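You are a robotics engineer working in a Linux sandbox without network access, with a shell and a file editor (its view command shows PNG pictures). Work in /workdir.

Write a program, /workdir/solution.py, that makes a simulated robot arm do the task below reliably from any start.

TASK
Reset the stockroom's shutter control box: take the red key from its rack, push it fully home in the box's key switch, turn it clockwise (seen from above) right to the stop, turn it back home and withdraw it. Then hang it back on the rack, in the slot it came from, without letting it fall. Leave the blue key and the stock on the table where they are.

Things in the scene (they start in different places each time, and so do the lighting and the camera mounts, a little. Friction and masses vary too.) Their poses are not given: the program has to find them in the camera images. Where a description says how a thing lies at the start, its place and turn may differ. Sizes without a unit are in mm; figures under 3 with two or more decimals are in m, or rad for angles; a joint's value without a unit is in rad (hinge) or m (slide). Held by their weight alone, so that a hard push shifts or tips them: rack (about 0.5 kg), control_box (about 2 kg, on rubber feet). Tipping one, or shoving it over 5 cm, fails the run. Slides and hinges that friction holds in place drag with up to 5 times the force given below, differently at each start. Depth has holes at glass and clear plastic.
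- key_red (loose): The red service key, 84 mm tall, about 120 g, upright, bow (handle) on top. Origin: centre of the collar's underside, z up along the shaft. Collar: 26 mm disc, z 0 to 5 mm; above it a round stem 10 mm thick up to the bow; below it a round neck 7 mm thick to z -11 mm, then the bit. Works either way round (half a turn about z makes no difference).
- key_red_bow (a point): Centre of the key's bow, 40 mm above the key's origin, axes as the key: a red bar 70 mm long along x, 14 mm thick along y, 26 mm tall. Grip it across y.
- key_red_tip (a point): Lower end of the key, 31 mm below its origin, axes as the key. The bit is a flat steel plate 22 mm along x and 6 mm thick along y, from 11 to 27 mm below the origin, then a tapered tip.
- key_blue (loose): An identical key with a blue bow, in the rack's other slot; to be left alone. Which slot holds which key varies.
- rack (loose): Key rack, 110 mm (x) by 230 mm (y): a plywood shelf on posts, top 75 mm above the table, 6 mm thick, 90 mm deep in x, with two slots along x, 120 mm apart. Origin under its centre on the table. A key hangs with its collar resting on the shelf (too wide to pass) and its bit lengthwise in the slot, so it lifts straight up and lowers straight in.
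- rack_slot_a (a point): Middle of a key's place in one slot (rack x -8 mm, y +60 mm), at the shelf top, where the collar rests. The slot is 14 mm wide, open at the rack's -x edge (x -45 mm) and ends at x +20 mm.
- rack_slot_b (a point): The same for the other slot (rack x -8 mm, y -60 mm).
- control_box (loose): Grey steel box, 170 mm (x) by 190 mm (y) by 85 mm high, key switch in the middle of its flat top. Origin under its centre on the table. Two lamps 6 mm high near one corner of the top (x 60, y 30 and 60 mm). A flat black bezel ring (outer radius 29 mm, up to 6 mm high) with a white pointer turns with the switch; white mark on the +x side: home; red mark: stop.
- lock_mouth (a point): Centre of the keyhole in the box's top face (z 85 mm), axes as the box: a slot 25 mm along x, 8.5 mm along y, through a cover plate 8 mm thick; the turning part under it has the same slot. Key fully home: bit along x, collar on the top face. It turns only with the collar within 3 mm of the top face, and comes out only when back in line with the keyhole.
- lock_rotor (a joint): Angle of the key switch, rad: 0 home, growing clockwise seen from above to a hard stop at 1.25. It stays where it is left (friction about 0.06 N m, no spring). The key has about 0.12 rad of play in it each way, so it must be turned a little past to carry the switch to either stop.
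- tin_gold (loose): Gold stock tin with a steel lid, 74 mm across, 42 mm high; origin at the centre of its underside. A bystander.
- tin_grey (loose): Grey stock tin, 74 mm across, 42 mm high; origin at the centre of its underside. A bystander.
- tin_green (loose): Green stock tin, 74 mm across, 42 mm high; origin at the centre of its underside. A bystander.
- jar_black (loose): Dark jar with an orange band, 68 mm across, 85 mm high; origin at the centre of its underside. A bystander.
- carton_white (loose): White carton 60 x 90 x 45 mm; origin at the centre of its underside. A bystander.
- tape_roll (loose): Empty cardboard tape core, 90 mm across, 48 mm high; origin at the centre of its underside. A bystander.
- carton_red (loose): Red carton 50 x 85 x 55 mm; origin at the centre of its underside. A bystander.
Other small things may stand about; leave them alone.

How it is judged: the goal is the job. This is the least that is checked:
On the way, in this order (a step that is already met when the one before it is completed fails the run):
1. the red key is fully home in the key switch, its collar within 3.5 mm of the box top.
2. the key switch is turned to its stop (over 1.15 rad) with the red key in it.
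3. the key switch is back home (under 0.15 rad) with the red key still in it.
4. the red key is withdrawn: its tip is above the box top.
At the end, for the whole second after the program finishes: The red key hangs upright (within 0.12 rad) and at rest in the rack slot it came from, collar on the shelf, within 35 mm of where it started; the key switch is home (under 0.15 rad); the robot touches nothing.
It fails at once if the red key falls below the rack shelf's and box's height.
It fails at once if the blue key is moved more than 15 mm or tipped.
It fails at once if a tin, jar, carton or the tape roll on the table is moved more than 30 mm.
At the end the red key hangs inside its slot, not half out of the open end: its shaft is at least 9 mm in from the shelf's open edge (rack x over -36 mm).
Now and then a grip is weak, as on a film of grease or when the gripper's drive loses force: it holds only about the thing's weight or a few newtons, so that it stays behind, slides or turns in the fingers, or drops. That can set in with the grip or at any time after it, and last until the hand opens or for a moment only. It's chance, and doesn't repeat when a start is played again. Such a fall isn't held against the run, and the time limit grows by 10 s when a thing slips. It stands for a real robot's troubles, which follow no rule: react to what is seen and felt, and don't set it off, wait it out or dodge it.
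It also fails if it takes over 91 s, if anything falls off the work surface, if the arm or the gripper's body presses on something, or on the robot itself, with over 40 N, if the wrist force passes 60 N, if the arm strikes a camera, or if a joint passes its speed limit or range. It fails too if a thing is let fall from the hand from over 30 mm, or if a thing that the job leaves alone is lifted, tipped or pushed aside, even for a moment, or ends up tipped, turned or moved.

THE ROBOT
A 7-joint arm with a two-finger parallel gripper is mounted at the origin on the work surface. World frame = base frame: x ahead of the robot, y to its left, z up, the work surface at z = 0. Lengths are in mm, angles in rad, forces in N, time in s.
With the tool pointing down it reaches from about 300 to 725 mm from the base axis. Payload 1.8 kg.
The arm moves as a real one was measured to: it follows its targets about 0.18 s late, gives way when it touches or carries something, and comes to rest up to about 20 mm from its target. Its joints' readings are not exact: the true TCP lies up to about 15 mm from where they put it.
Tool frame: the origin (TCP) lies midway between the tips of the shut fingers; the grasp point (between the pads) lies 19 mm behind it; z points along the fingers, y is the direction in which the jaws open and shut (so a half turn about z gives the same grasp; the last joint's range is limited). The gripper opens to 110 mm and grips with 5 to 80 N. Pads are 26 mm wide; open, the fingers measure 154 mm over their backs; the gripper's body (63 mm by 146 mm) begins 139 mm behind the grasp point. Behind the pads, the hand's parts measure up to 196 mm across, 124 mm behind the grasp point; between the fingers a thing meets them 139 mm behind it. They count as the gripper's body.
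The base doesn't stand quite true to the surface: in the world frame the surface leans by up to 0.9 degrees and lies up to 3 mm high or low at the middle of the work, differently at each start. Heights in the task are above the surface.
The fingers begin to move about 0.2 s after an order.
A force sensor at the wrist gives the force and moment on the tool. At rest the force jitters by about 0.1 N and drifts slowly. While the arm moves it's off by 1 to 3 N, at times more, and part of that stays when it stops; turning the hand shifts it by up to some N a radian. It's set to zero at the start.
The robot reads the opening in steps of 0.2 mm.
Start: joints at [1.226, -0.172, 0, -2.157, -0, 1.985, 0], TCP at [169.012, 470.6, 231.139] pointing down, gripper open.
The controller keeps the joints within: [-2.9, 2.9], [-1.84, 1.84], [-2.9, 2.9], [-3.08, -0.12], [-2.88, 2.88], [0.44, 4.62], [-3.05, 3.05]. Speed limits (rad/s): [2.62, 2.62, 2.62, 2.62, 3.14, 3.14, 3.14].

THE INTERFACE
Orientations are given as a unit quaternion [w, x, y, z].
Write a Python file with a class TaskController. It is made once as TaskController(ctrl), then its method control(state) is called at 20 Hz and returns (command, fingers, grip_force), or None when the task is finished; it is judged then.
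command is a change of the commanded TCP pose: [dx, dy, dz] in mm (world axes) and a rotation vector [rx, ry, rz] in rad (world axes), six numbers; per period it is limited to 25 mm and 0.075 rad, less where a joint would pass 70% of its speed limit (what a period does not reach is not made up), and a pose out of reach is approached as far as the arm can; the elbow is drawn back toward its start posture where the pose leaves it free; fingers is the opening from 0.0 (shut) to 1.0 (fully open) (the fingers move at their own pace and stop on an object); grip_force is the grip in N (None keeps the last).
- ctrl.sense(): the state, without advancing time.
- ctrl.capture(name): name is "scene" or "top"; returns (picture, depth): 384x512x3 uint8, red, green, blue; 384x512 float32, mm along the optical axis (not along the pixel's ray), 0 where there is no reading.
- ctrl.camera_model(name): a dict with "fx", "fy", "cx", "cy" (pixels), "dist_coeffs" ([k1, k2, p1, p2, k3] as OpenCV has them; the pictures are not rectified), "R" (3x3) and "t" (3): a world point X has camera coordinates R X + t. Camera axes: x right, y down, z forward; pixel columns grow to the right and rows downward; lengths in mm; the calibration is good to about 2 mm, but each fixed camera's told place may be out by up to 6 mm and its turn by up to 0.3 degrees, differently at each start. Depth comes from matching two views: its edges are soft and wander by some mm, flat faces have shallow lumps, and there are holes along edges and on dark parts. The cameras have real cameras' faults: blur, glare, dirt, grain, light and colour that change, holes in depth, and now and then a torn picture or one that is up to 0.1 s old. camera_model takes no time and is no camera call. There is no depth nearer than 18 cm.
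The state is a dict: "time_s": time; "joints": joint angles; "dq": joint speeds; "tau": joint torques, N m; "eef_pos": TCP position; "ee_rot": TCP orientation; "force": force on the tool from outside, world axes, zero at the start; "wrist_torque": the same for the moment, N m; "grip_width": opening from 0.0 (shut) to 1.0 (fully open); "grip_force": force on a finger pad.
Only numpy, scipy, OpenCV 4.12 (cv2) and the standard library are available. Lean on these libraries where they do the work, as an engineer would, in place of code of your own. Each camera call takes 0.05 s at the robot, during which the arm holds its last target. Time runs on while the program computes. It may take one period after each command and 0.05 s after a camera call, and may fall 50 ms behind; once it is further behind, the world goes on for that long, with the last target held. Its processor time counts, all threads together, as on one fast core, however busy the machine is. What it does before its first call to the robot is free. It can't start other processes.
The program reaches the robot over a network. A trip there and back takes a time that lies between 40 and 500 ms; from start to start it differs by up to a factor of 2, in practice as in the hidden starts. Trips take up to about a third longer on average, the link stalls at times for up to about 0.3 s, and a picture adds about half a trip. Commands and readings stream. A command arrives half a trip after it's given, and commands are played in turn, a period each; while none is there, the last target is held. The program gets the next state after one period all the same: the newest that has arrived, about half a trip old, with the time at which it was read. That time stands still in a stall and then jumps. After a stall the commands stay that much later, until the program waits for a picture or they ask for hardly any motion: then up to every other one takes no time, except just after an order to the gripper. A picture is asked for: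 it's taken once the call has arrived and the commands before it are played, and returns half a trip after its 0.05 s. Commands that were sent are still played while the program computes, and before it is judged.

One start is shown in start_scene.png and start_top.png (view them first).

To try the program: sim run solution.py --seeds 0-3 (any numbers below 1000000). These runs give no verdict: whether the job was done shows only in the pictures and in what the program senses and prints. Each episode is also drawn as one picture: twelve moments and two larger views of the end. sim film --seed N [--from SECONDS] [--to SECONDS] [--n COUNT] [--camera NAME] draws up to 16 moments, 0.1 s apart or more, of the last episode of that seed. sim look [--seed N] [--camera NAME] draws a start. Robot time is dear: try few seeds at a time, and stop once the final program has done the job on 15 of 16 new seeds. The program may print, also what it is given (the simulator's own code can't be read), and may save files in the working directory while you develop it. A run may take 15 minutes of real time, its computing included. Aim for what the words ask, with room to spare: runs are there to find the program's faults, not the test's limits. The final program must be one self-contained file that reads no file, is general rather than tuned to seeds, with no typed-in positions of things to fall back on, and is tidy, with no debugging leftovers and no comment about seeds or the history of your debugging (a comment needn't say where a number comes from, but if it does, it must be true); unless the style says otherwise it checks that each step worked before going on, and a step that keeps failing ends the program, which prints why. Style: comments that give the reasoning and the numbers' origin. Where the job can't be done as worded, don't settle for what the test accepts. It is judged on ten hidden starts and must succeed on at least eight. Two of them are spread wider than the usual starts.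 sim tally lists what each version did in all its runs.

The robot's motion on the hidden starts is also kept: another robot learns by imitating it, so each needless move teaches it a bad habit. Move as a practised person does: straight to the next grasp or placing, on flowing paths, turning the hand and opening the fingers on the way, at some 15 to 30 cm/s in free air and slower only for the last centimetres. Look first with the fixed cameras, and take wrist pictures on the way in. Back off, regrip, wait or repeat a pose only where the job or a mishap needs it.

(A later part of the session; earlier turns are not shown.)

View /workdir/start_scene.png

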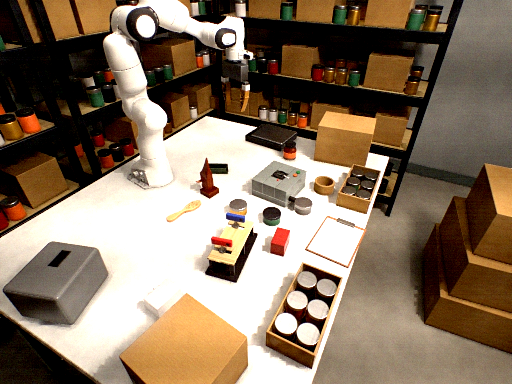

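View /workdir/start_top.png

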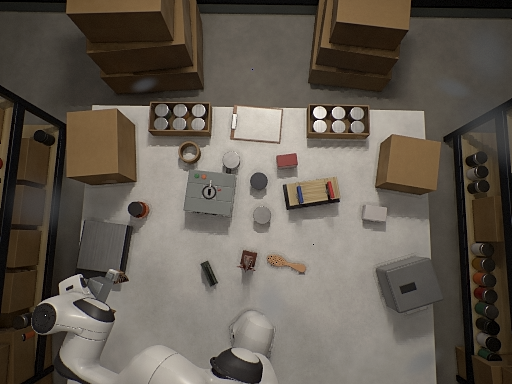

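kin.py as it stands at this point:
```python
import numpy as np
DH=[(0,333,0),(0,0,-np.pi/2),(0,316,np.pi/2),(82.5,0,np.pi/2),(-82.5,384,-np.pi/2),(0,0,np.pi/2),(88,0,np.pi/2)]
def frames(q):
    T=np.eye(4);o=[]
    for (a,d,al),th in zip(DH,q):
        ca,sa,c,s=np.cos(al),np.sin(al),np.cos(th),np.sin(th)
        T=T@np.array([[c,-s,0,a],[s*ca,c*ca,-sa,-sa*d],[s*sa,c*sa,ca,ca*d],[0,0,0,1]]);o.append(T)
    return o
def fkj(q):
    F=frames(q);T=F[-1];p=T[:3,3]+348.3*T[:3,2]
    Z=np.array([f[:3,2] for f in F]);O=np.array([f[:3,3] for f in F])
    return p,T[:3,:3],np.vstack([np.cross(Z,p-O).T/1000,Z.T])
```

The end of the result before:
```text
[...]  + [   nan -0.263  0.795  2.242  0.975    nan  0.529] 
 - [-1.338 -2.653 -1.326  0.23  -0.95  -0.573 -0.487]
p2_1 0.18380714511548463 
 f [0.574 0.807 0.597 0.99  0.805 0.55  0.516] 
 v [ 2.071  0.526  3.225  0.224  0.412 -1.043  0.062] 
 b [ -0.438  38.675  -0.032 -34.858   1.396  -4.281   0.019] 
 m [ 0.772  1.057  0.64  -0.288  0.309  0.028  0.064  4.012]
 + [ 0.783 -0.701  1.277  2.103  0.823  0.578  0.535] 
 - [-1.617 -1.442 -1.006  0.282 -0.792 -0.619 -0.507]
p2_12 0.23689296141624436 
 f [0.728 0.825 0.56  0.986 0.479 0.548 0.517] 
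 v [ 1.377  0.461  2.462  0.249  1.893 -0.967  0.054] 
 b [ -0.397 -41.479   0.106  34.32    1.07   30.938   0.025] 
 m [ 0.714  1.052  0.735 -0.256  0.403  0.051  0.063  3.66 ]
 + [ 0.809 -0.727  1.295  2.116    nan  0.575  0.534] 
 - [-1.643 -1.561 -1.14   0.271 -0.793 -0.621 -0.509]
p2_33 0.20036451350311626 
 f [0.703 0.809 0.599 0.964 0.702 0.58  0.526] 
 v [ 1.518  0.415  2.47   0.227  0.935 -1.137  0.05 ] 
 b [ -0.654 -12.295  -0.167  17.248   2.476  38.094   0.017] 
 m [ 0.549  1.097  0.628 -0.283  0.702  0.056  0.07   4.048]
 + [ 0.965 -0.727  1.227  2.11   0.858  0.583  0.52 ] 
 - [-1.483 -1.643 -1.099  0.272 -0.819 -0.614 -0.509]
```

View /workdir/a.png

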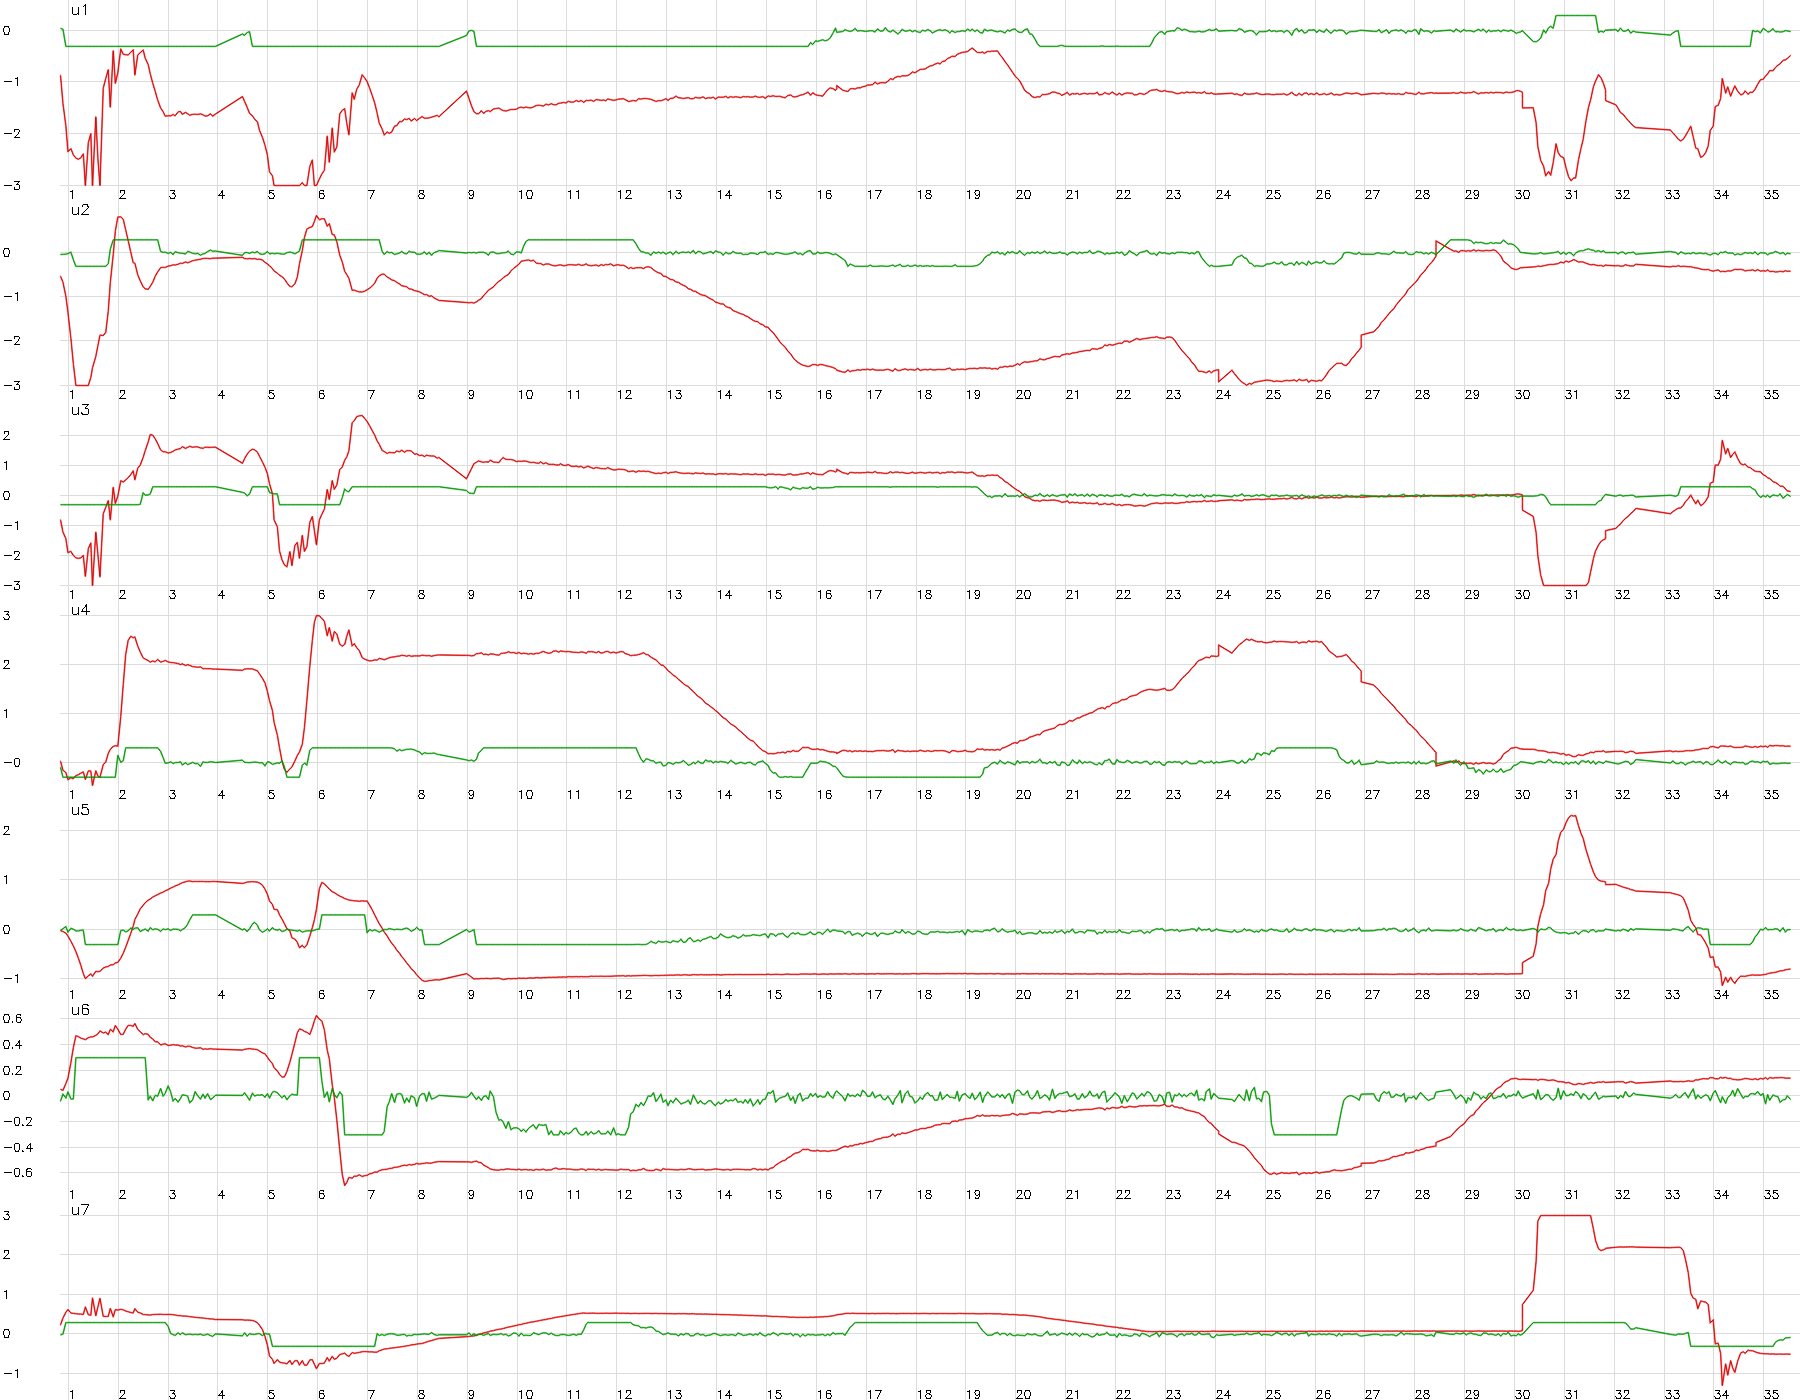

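```bash
cd /workdir; cat > cam.py <<'E'
import numpy as np,cv2
class Cam:
    def __init__(s,m):
        s.K=np.array([[m['fx'],0,m['cx']],[0,m['fy'],m['cy']],[0,0,1]]);s.d=np.array(m['dist_coeffs']);s.R=m['R'];s.t=m['t'];s.C=-s.R.T@s.t
        u,v=np.meshgrid(np.arange(512.),np.arange(384.))
        n=cv2.undistortPoints(np.stack([u,v],-1).reshape(-1,1,2),s.K,s.d).reshape(384,512,2)
        s.rays=np.dstack([n,np.ones((384,512))])@s.R
    def cloud(s,dp): return s.C+s.rays*dp[...,None]
    def proj(s,X): return cv2.projectPoints(np.reshape(X,(-1,3)).astype(float),cv2.Rodrigues(s.R)[0],s.t,s.K,s.d)[0].reshape(np.shape(X)[:-1]+(2,))
E
cat > v5.py <<'E'
import pickle,cv2,numpy as np
from cam import *;from kin import *
rows=[];caps=[]
for fn in('p2_1','p2_12','p2_33'):
    d=pickle.load(open('data/%s.pkl'%fn,'rb'));cs=[Cam(d['m'][n]) for n in('top','scene')]
    ims=[np.zeros((640,260,3),np.uint8) for i in range(4)]+[np.zeros((640,260,3),np.uint8)]
    cr=[[],[]]
    for k,(a,b,s) in enumerate(d['pics']):
        p,R,J=fkj(s['joints'])
        for c,(im,dp),col in zip(cs,(a,b),(0,1)):
            P=(c.cloud(dp)[dp>0]-p)@R;P=P[(abs(P[:,:2])<125).all(1)&(P[:,2]<30)&(P[:,2]>-600)]
            for ax in(0,1): np.add.at(ims[ax],((P[:,2]+605).astype(int),(P[:,ax]+130).astype(int),col+1),50)
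            F6=frames(s['joints'])[5];R6=np.c_[F6[:3,0],np.cross(R[:,2],F6[:3,0]),R[:,2]];Q=P@R.T@R6
            Q=Q[(abs(Q[:,:2])<125).all(1)]
            for ax in(0,1): np.add.at(ims[2+ax],((Q[:,2]+605).astype(int),(Q[:,ax]+130).astype(int),col+1),50)
            for j,(lo,hi,W) in enumerate(((-220,-170,P),(-390,-340,Q))):
                w=W[(W[:,2]>lo)&(W[:,2]<hi)];np.add.at(ims[4],((w[:,0]+130+300*j).astype(int),(w[:,1]+130).astype(int),col+1),60)
            if k%2==0:
                u=c.proj(p-R[:,2]*425);cr[col].append(cv2.resize(cv2.getRectSubPix(im[...,::-1].copy(),(50,50),tuple(np.round(u)-.5)),None,fx=4,fy=4,interpolation=2))
    rows.append(np.hstack(ims));caps+=[np.hstack(c) for c in cr]
o=np.vstack(rows);o[5::50,:,0]=200;o[:,0::130,0]=200
cv2.imwrite('a.png',o);cv2.imwrite('b.png',np.vstack(caps))
E
python3 v5.py
```

View /workdir/a.png

View /workdir/b.png

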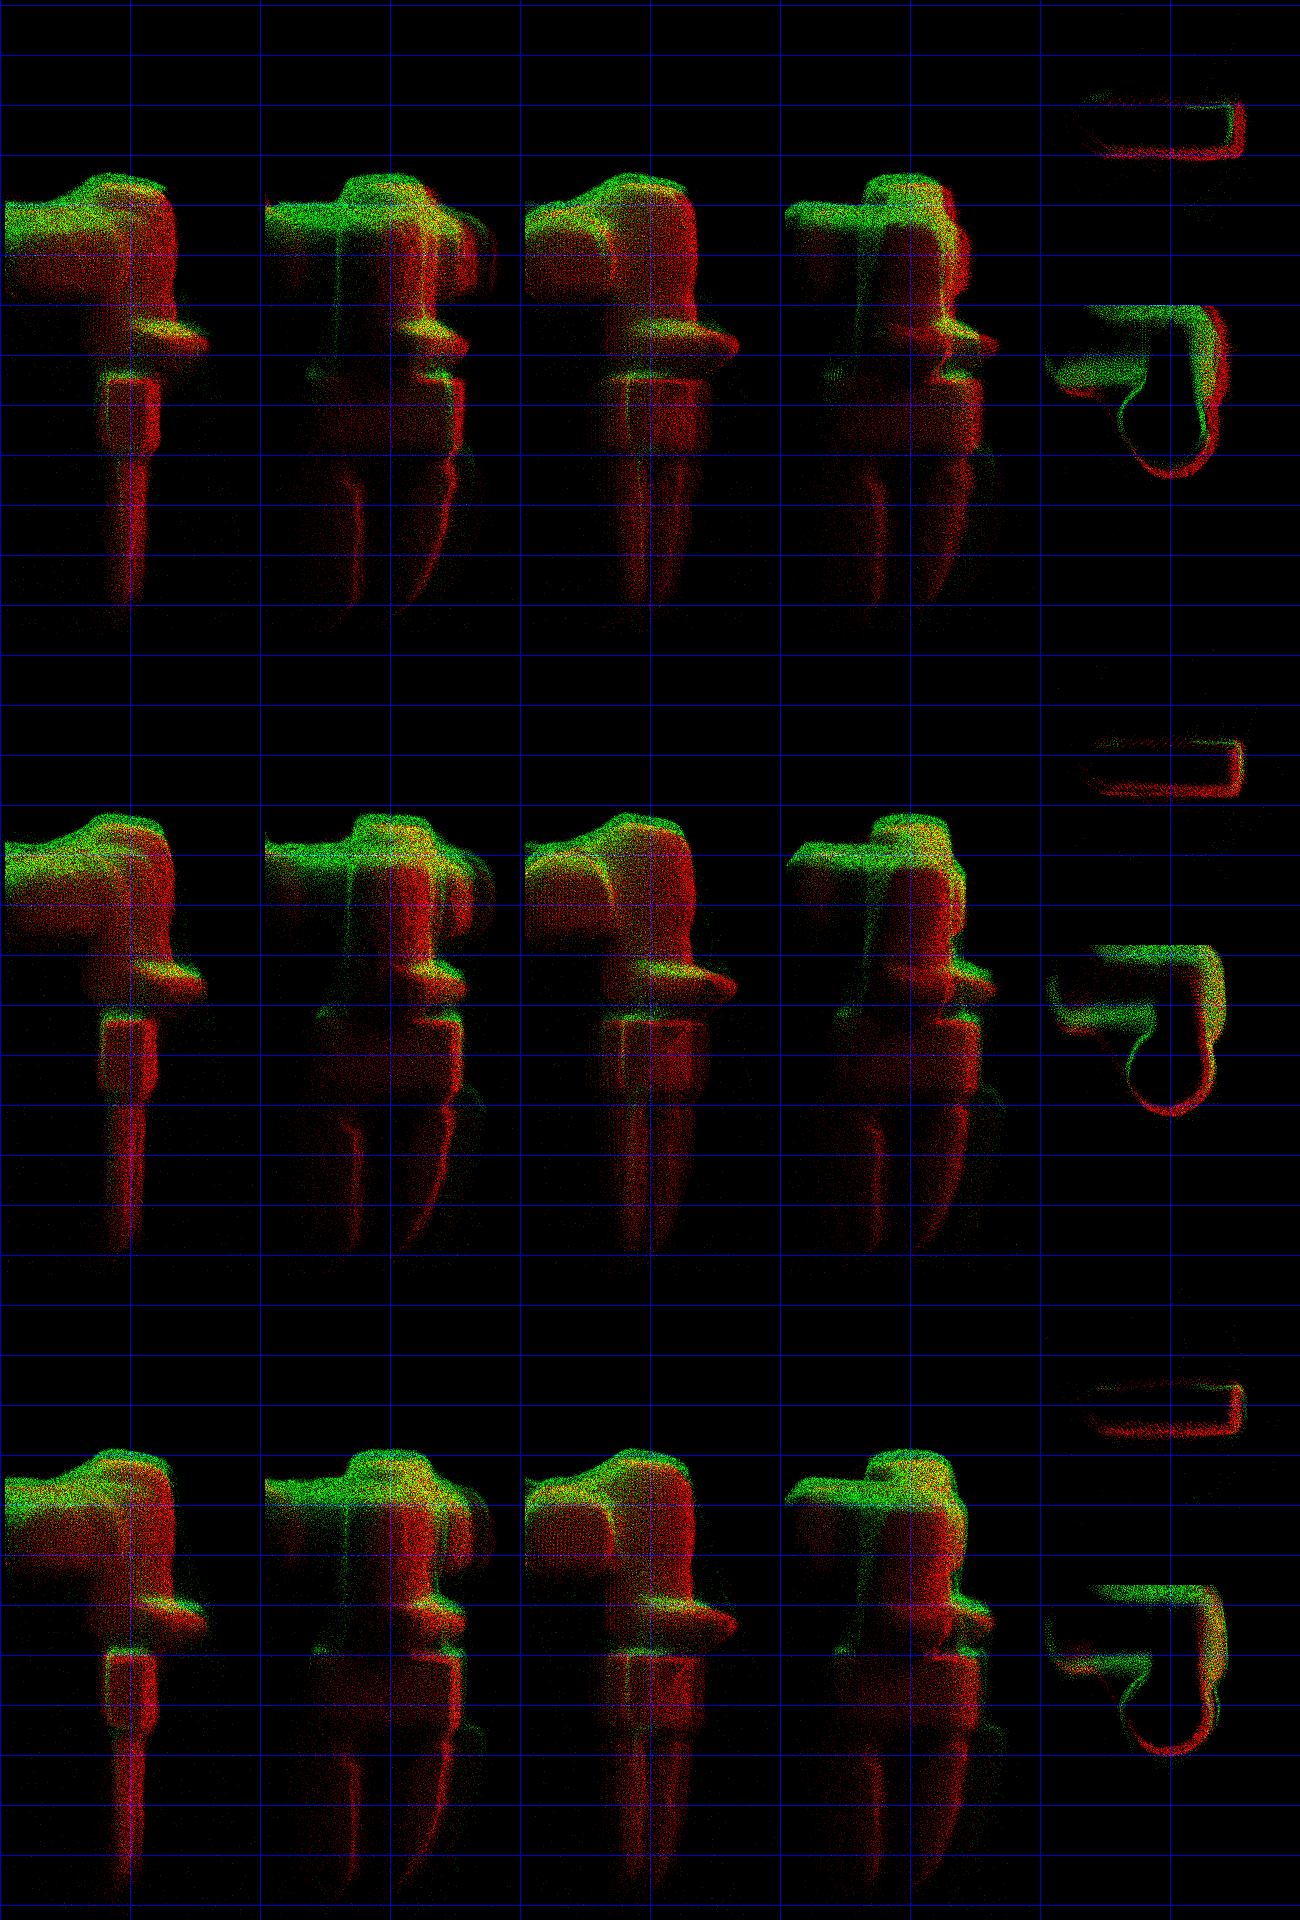

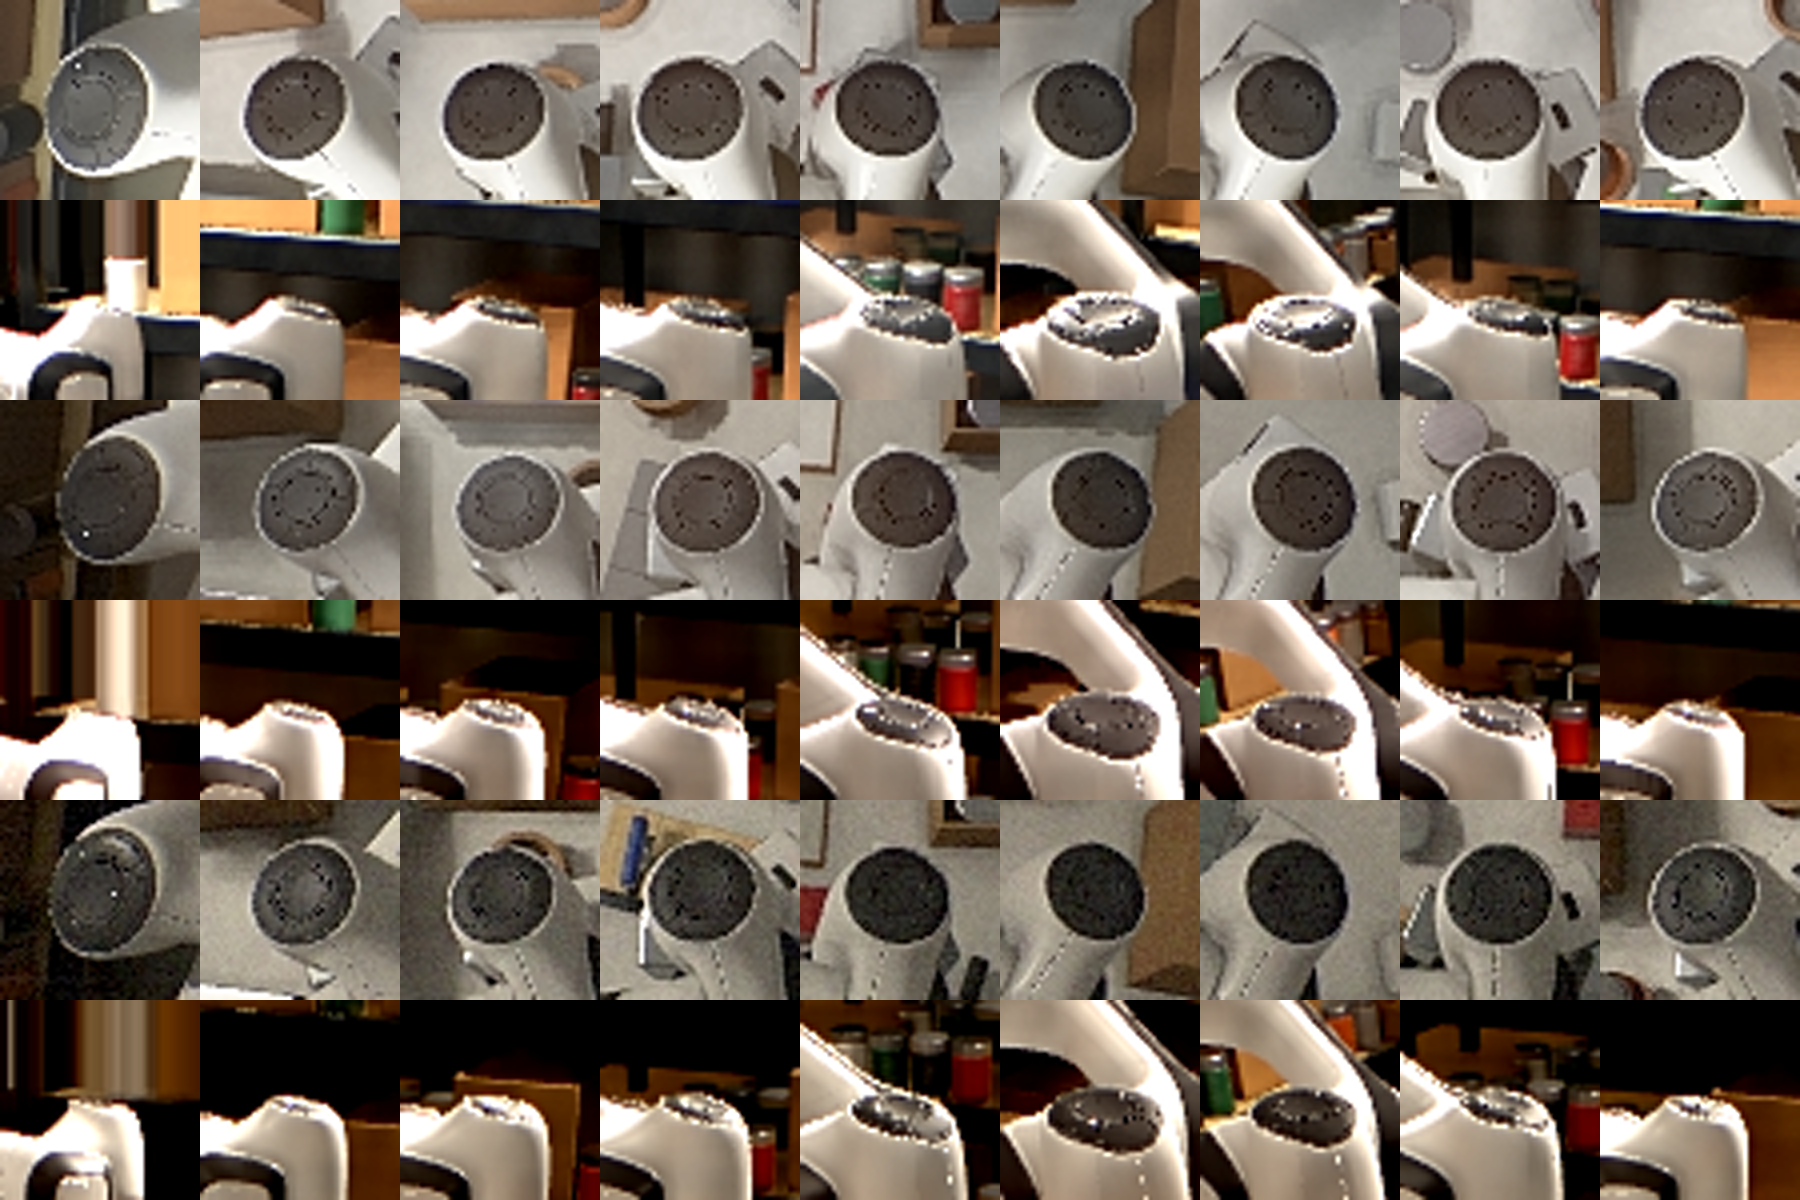

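```bash
cd /workdir; cat > v6.py <<'E'
import pickle,cv2,numpy as np
rows=[]
pts={0:[(323,171),(199,199),(243,242),(274,156)],1:[(162,224),(317,216),(270,146),(204,213)],2:[(295,190),(216,186),(241,212),(278,162)],3:[(209,197),(287,218),(270,160),(220,187)]}
for s in range(4):
    d=pickle.load(open(f'data/s{s}.pkl','rb'));r=[]
    for n,(u,v) in zip(('top','top','scene','scene'),pts[s]):
        im=np.mean([x[0] for x in d[n][:1]],0).astype(np.uint8)[v-20:v+20,u-20:u+20,::-1]
        r.append(cv2.resize(im,None,fx=11,fy=11,interpolation=0))
    rows.append(np.hstack(r))
cv2.imwrite('a.png',np.vstack(rows))
E
python3 v6.py
```

View /workdir/a.png

View /workdir/pics/film_8_2.png

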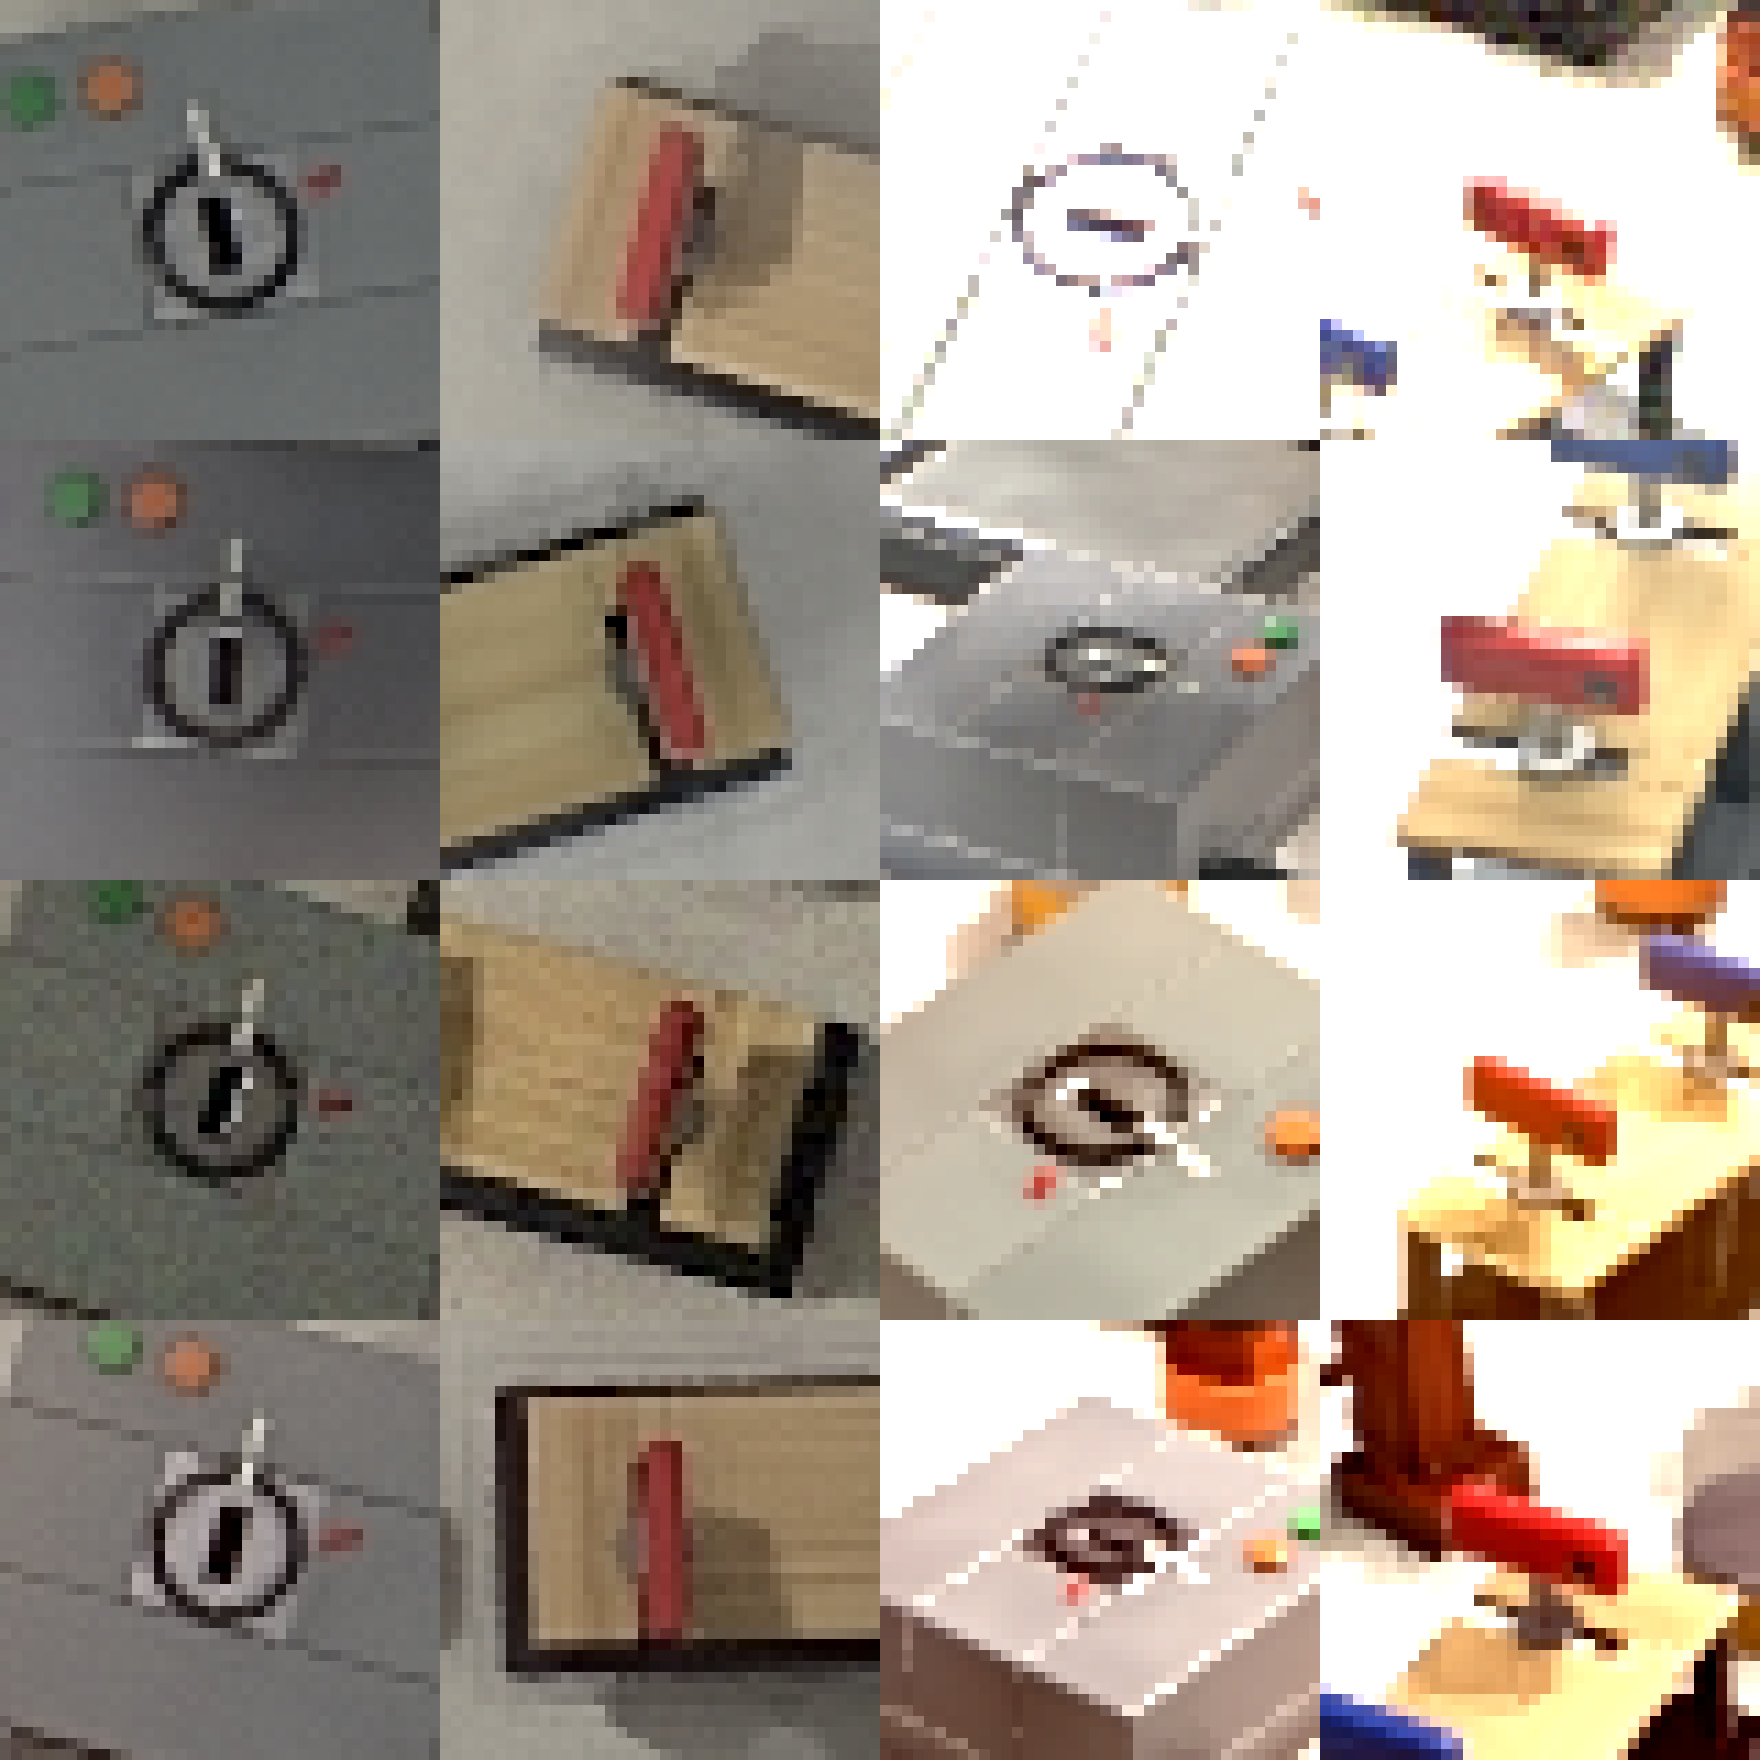

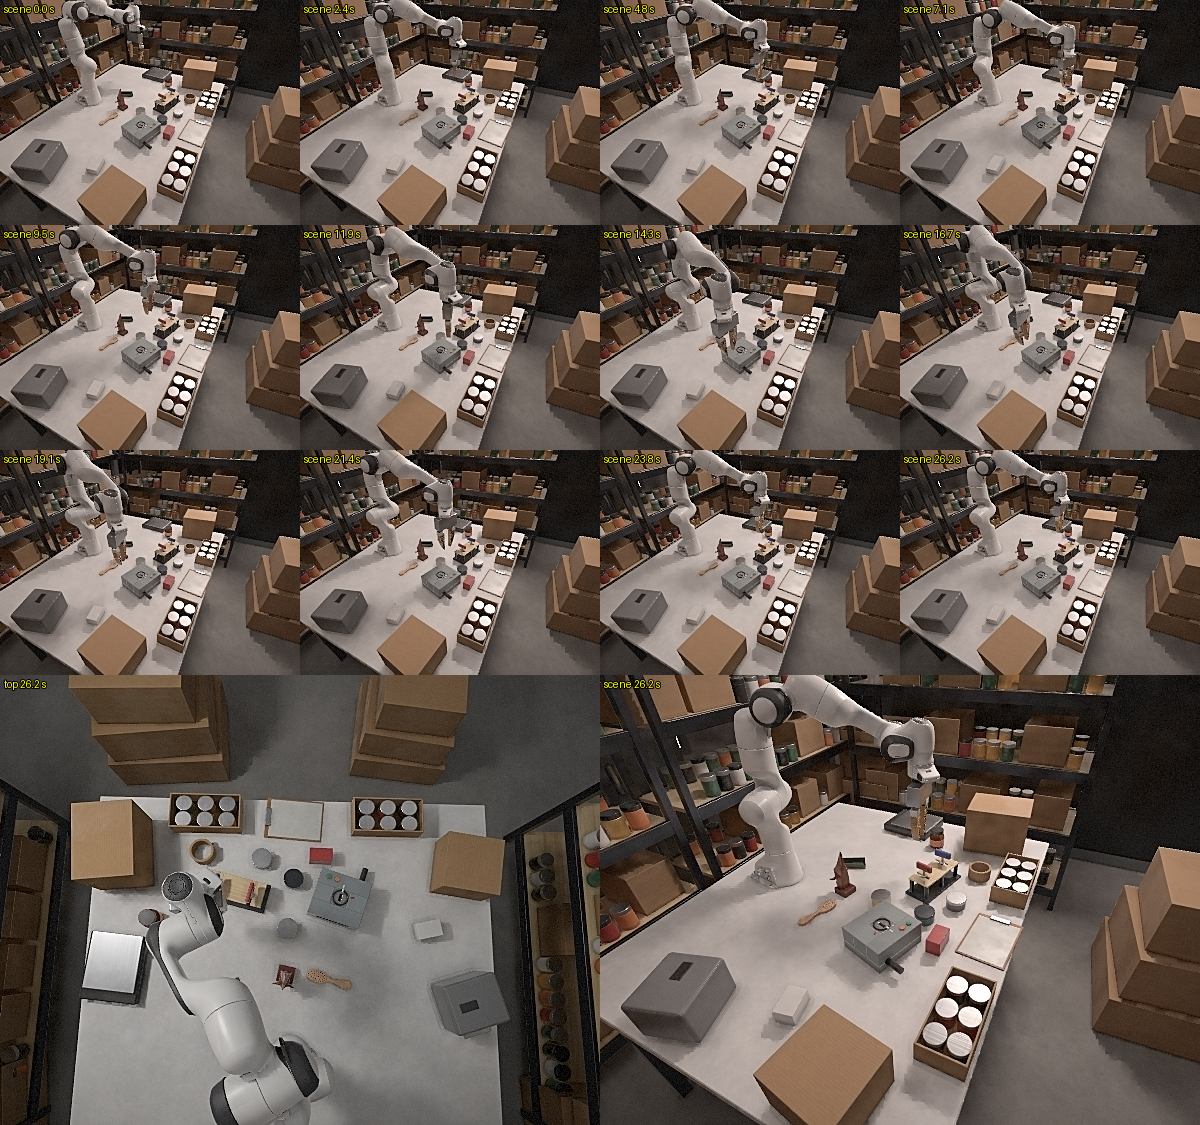

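```bash
cd /workdir; cat > armsim.py <<'E'
import numpy as np,cv2
from kin import *
Kq=np.array([40,30,50,25,35,25,10.]);Dq=np.array([4,6,5,5,3,2,1.])
Q0=np.array([1.226,-0.172,0,-2.157,0,1.985,0])
FR=np.array([.7,1.2,.7,1.,.9,.58,.51]);BI=np.array([-.55,-1.45,0,1.25,0,0,0])
rv=lambda R:cv2.Rodrigues(R)[0].ravel(); ex=lambda v:cv2.Rodrigues(np.array(v,float))[0]
def KD(q):
    p,R,J=fkj(q);Jw=J[3:];Jv=J[:3]+np.cross(Jw.T,-.2413*R[:,2]).T
    return np.diag(Kq)+400*Jv.T@Jv+15*Jw.T@Jw,np.diag(Dq)+37*Jv.T@Jv+2*Jw.T@Jw,np.diag([.7,1,.6,.25,.1,.06,.06])+3.3*J[:3].T@J[:3]*.7
def ikstep(q,p,R):
    for it in range(2):
        p0,R0,J=fkj(q);Ji=np.linalg.pinv(J);N=np.eye(7)-Ji@J
        q=q+Ji@np.r_[(p-p0)/1000,rv(R@R0.T)]-(.02*q[2]*N[:,2]/N[2,2] if it==0 else 0)
    return q
class Arm:
    def __init__(s,rng,lag):
        s.q=Q0.copy();s.v=np.zeros(7);s.qc=Q0.copy();s.p,s.R,_=fkj(Q0);s.buf=[Q0.copy()]*(lag-1)
        s.f=FR*rng.uniform(.8,1.2,7);s.b=BI+rng.uniform(-.15,.15,7)*FR;s.lam=np.zeros(7)
    def step(s,c):
        s.p=s.p+c[:3];s.R=ex(c[3:])@s.R;s.qc=ikstep(s.qc,s.p,s.R);s.buf.append(s.qc);qc=s.buf.pop(0)
        K,D,M=KD(s.q);h=.0125;A=np.linalg.inv(M+h*D+h*h*K)
        for k in range(4):
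            v=A@(M@s.v+h*(K@(qc-s.q)-s.b)+s.lam)
            for it in range(6):
                for j in range(7):
                    n=min(max(s.lam[j]-v[j]/A[j,j],-h*s.f[j]),h*s.f[j]);v=v+A[:,j]*(n-s.lam[j]);s.lam[j]=n
            s.v=v;s.q=s.q+h*v
        return fkj(s.q)[:2]
class Servo:
    def __init__(s,P):
        s.P=P;s.q=Q0.copy();s.p,s.R,_=fkj(Q0);s.h=[(s.p,s.R)]*12;s.s=np.zeros(7);s.i=np.zeros(6)
    def cmd(s,p,R,pm,Rm):
        P=s.P;q=ikstep(s.q,p,R);dq=q-s.q;s.q=q;s.h.append((p,R));po,Ro=s.h[-P['lag']-1]
        J=fkj(q)[2];K=KD(q)[0];e=np.r_[(po-pm)/1000,rv(Ro@Rm.T)]
        sp=np.linalg.norm(p-po)/(P['lag']*.05);g=np.clip(1.5-sp/60,0,1)
        te=K@np.linalg.pinv(J)@e
        if P['mode']==0: s.s=np.clip(s.s+dq/P['a']+g*P['b']*te/FR,-1,1)
        else: s.s+=.5*(np.clip(dq/P['a']+g*P['b']*te/FR,-1,1)-s.s)
        s.i=s.i*(1-.1*(1-g))+g*P['ki']*.05*e
        d=J@np.linalg.solve(K,BI+P['c']*FR*s.s)+s.i+g*P['kp']*e
        p2=p+d[:3]*1000;R2=ex(d[3:])@R;c=np.r_[p2-s.p,rv(R2@s.R.T)];s.p,s.R=p2,R2;return c
def down(y):return ex([0,0,y])@np.diag([1,-1,-1.])
def trial(P,seed,out=None):
    rng=np.random.default_rng(seed);a=Arm(rng,rng.integers(4,7));sv=Servo(P);p,R,_=fkj(Q0);m=(p,R);y=1.226;E=[];log=[]
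    def go(p1,y1,T,lin=False):
        nonlocal p,y,m
        n=int(T*20)
        for i in range(1,n+1):
            u=i/n;u=u if lin else u**3*(10-15*u+6*u*u);pp=p+(p1-p)*u;RR=down(y+(y1-y)*u)
            m=a.step(sv.cmd(pp,RR,*m));log.append(np.r_[m[0]-p1,rv(m[1]@down(y1).T),sv.p-pp])
        p,y=p1,y1
    sg=rng.choice([-1,1])
    for side in(sg,-sg):
        t=np.array([rng.uniform(430,600),side*rng.uniform(120,320),130]);yy=rng.uniform(-.4,.4)
        go(p+[0,0,70],y,.6);go(t+[0,0,50],yy,2.2);go(t,yy,.7);go(t,yy,.4)
        t=t+np.r_[rng.normal(0,2.5,2),-10];go(t,yy,.6)
        for k in range(3):
            t=t-[0,0,4];go(t,yy,.25,True);E.append(np.r_[np.linalg.norm(log[-1][:2]),np.linalg.norm(log[-1][3:5])*100,abs(log[-1][5])*100])
    if out is not None:out.extend(log)
    return np.array(E).reshape(2,3,3)
def ev(P):
    E=np.vstack([trial(P,s) for s in range(12)]);return P,np.sqrt((E**2).mean(0)).T.round(2).tolist(),E[:,:,0].max(0).round(1)
if __name__=='__main__':
    from multiprocessing import Pool
    B=dict(mode=0,lag=7,a=.001,b=1,c=.9,ki=1.,kp=0)
    Ps=[B,{**B,'c':0}]+[{**B,**x} for x in(dict(b=.3),dict(b=3),dict(a=.003),dict(a=.0003),dict(ki=2),dict(kp=.5),dict(kp=.5,ki=2),dict(c=1.1),dict(c=.7),dict(mode=1,a=.0003,b=5),dict(mode=1,a=.0003,b=2),dict(mode=1,a=.001,b=5),dict(mode=1,a=.0001,b=2),dict(ki=0))]
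    for r in Pool(4).map(ev,Ps):print(*r)
E
time OMP_NUM_THREADS=1 OPENBLAS_NUM_THREADS=1 python3 armsim.py
```

```text
{'mode': 0, 'lag': 7, 'a': 0.001, 'b': 1, 'c': 0.9, 'ki': 1.0, 'kp': 0} [[0.79, 0.6, 0.52], [0.23, 0.18, 0.13], [0.12, 0.1, 0.09]] [2.  1.1 0.9]
{'mode': 0, 'lag': 7, 'a': 0.001, 'b': 1, 'c': 0, 'ki': 1.0, 'kp': 0} [[1.78, 1.58, 1.37], [0.71, 0.62, 0.56], [0.5, 0.38, 0.29]] [4.2 4.2 3.2]
{'mode': 0, 'lag': 7, 'a': 0.001, 'b': 0.3, 'c': 0.9, 'ki': 1.0, 'kp': 0} [[0.75, 0.61, 0.54], [0.22, 0.17, 0.14], [0.12, 0.1, 0.1]] [2.1 1.1 1. ]
{'mode': 0, 'lag': 7, 'a': 0.001, 'b': 3, 'c': 0.9, 'ki': 1.0, 'kp': 0} [[0.94, 0.66, 0.51], [0.24, 0.19, 0.14], [0.12, 0.08, 0.09]] [2.  1.1 1. ]
{'mode': 0, 'lag': 7, 'a': 0.003, 'b': 1, 'c': 0.9, 'ki': 1.0, 'kp': 0} [[1.0, 0.79, 0.53], [0.24, 0.19, 0.14], [0.17, 0.16, 0.12]] [1.9 1.4 1. ]
{'mode': 0, 'lag': 7, 'a': 0.0003, 'b': 1, 'c': 0.9, 'ki': 1.0, 'kp': 0} [[0.77, 0.64, 0.53], [0.23, 0.19, 0.15], [0.1, 0.09, 0.08]] [2.1 1.3 0.9]
{'mode': 0, 'lag': 7, 'a': 0.001, 'b': 1, 'c': 0.9, 'ki': 2, 'kp': 0} [[0.76, 0.94, 1.11], [0.23, 0.2, 0.14], [0.22, 0.2, 0.18]] [1.7 1.8 1.8]
{'mode': 0, 'lag': 7, 'a': 0.001, 'b': 1, 'c': 0.9, 'ki': 1.0, 'kp': 0.5} [[0.8, 0.85, 0.55], [0.23, 0.16, 0.13], [0.17, 0.13, 0.12]] [1.3 1.5 1.1]
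{'mode': 0, 'lag': 7, 'a': 0.001, 'b': 1, 'c': 0.9, 'ki': 2, 'kp': 0.5} [[1.28, 1.51, 0.82], [0.32, 0.21, 0.14], [0.23, 0.2, 0.18]] [2.7 2.4 1.9]
{'mode': 0, 'lag': 7, 'a': 0.001, 'b': 1, 'c': 1.1, 'ki': 1.0, 'kp': 0} [[0.77, 0.66, 0.62], [0.23, 0.22, 0.17], [0.24, 0.22, 0.3]] [1.7 1.5 1.2]
{'mode': 0, 'lag': 7, 'a': 0.001, 'b': 1, 'c': 0.7, 'ki': 1.0, 'kp': 0} [[1.08, 1.05, 0.87], [0.36, 0.35, 0.28], [0.18, 0.14, 0.12]] [2.9 2.5 1.8]
{'mode': 1, 'lag': 7, 'a': 0.0003, 'b': 5, 'c': 0.9, 'ki': 1.0, 'kp': 0} [[0.86, 0.76, 0.5], [0.25, 0.2, 0.17], [0.12, 0.1, 0.09]] [2.3 1.2 0.9]
{'mode': 1, 'lag': 7, 'a': 0.0003, 'b': 2, 'c': 0.9, 'ki': 1.0, 'kp': 0} [[0.83, 0.71, 0.56], [0.26, 0.22, 0.22], [0.12, 0.1, 0.09]] [2.5 1.3 1.2]
{'mode': 1, 'lag': 7, 'a': 0.001, 'b': 5, 'c': 0.9, 'ki': 1.0, 'kp': 0} [[1.21, 1.21, 0.69], [0.29, 0.25, 0.2], [0.2, 0.18, 0.15]] [2.4 2.8 1.1]
{'mode': 1, 'lag': 7, 'a': 0.0001, 'b': 2, 'c': 0.9, 'ki': 1.0, 'kp': 0} [[0.83, 0.65, 0.55], [0.26, 0.22, 0.2], [0.12, 0.08, 0.08]] [2.7 1.5 1.2]
{'mode': 0, 'lag': 7, 'a': 0.001, 'b': 1, 'c': 0.9, 'ki': 0, 'kp': 0} [[1.23, 1.16, 1.14], [0.38, 0.38, 0.39], [0.26, 0.26, 0.25]] [2.5 1.8 1.8]

real	0m59.807s
user	3m44.732s
sys	0m0.330s
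```

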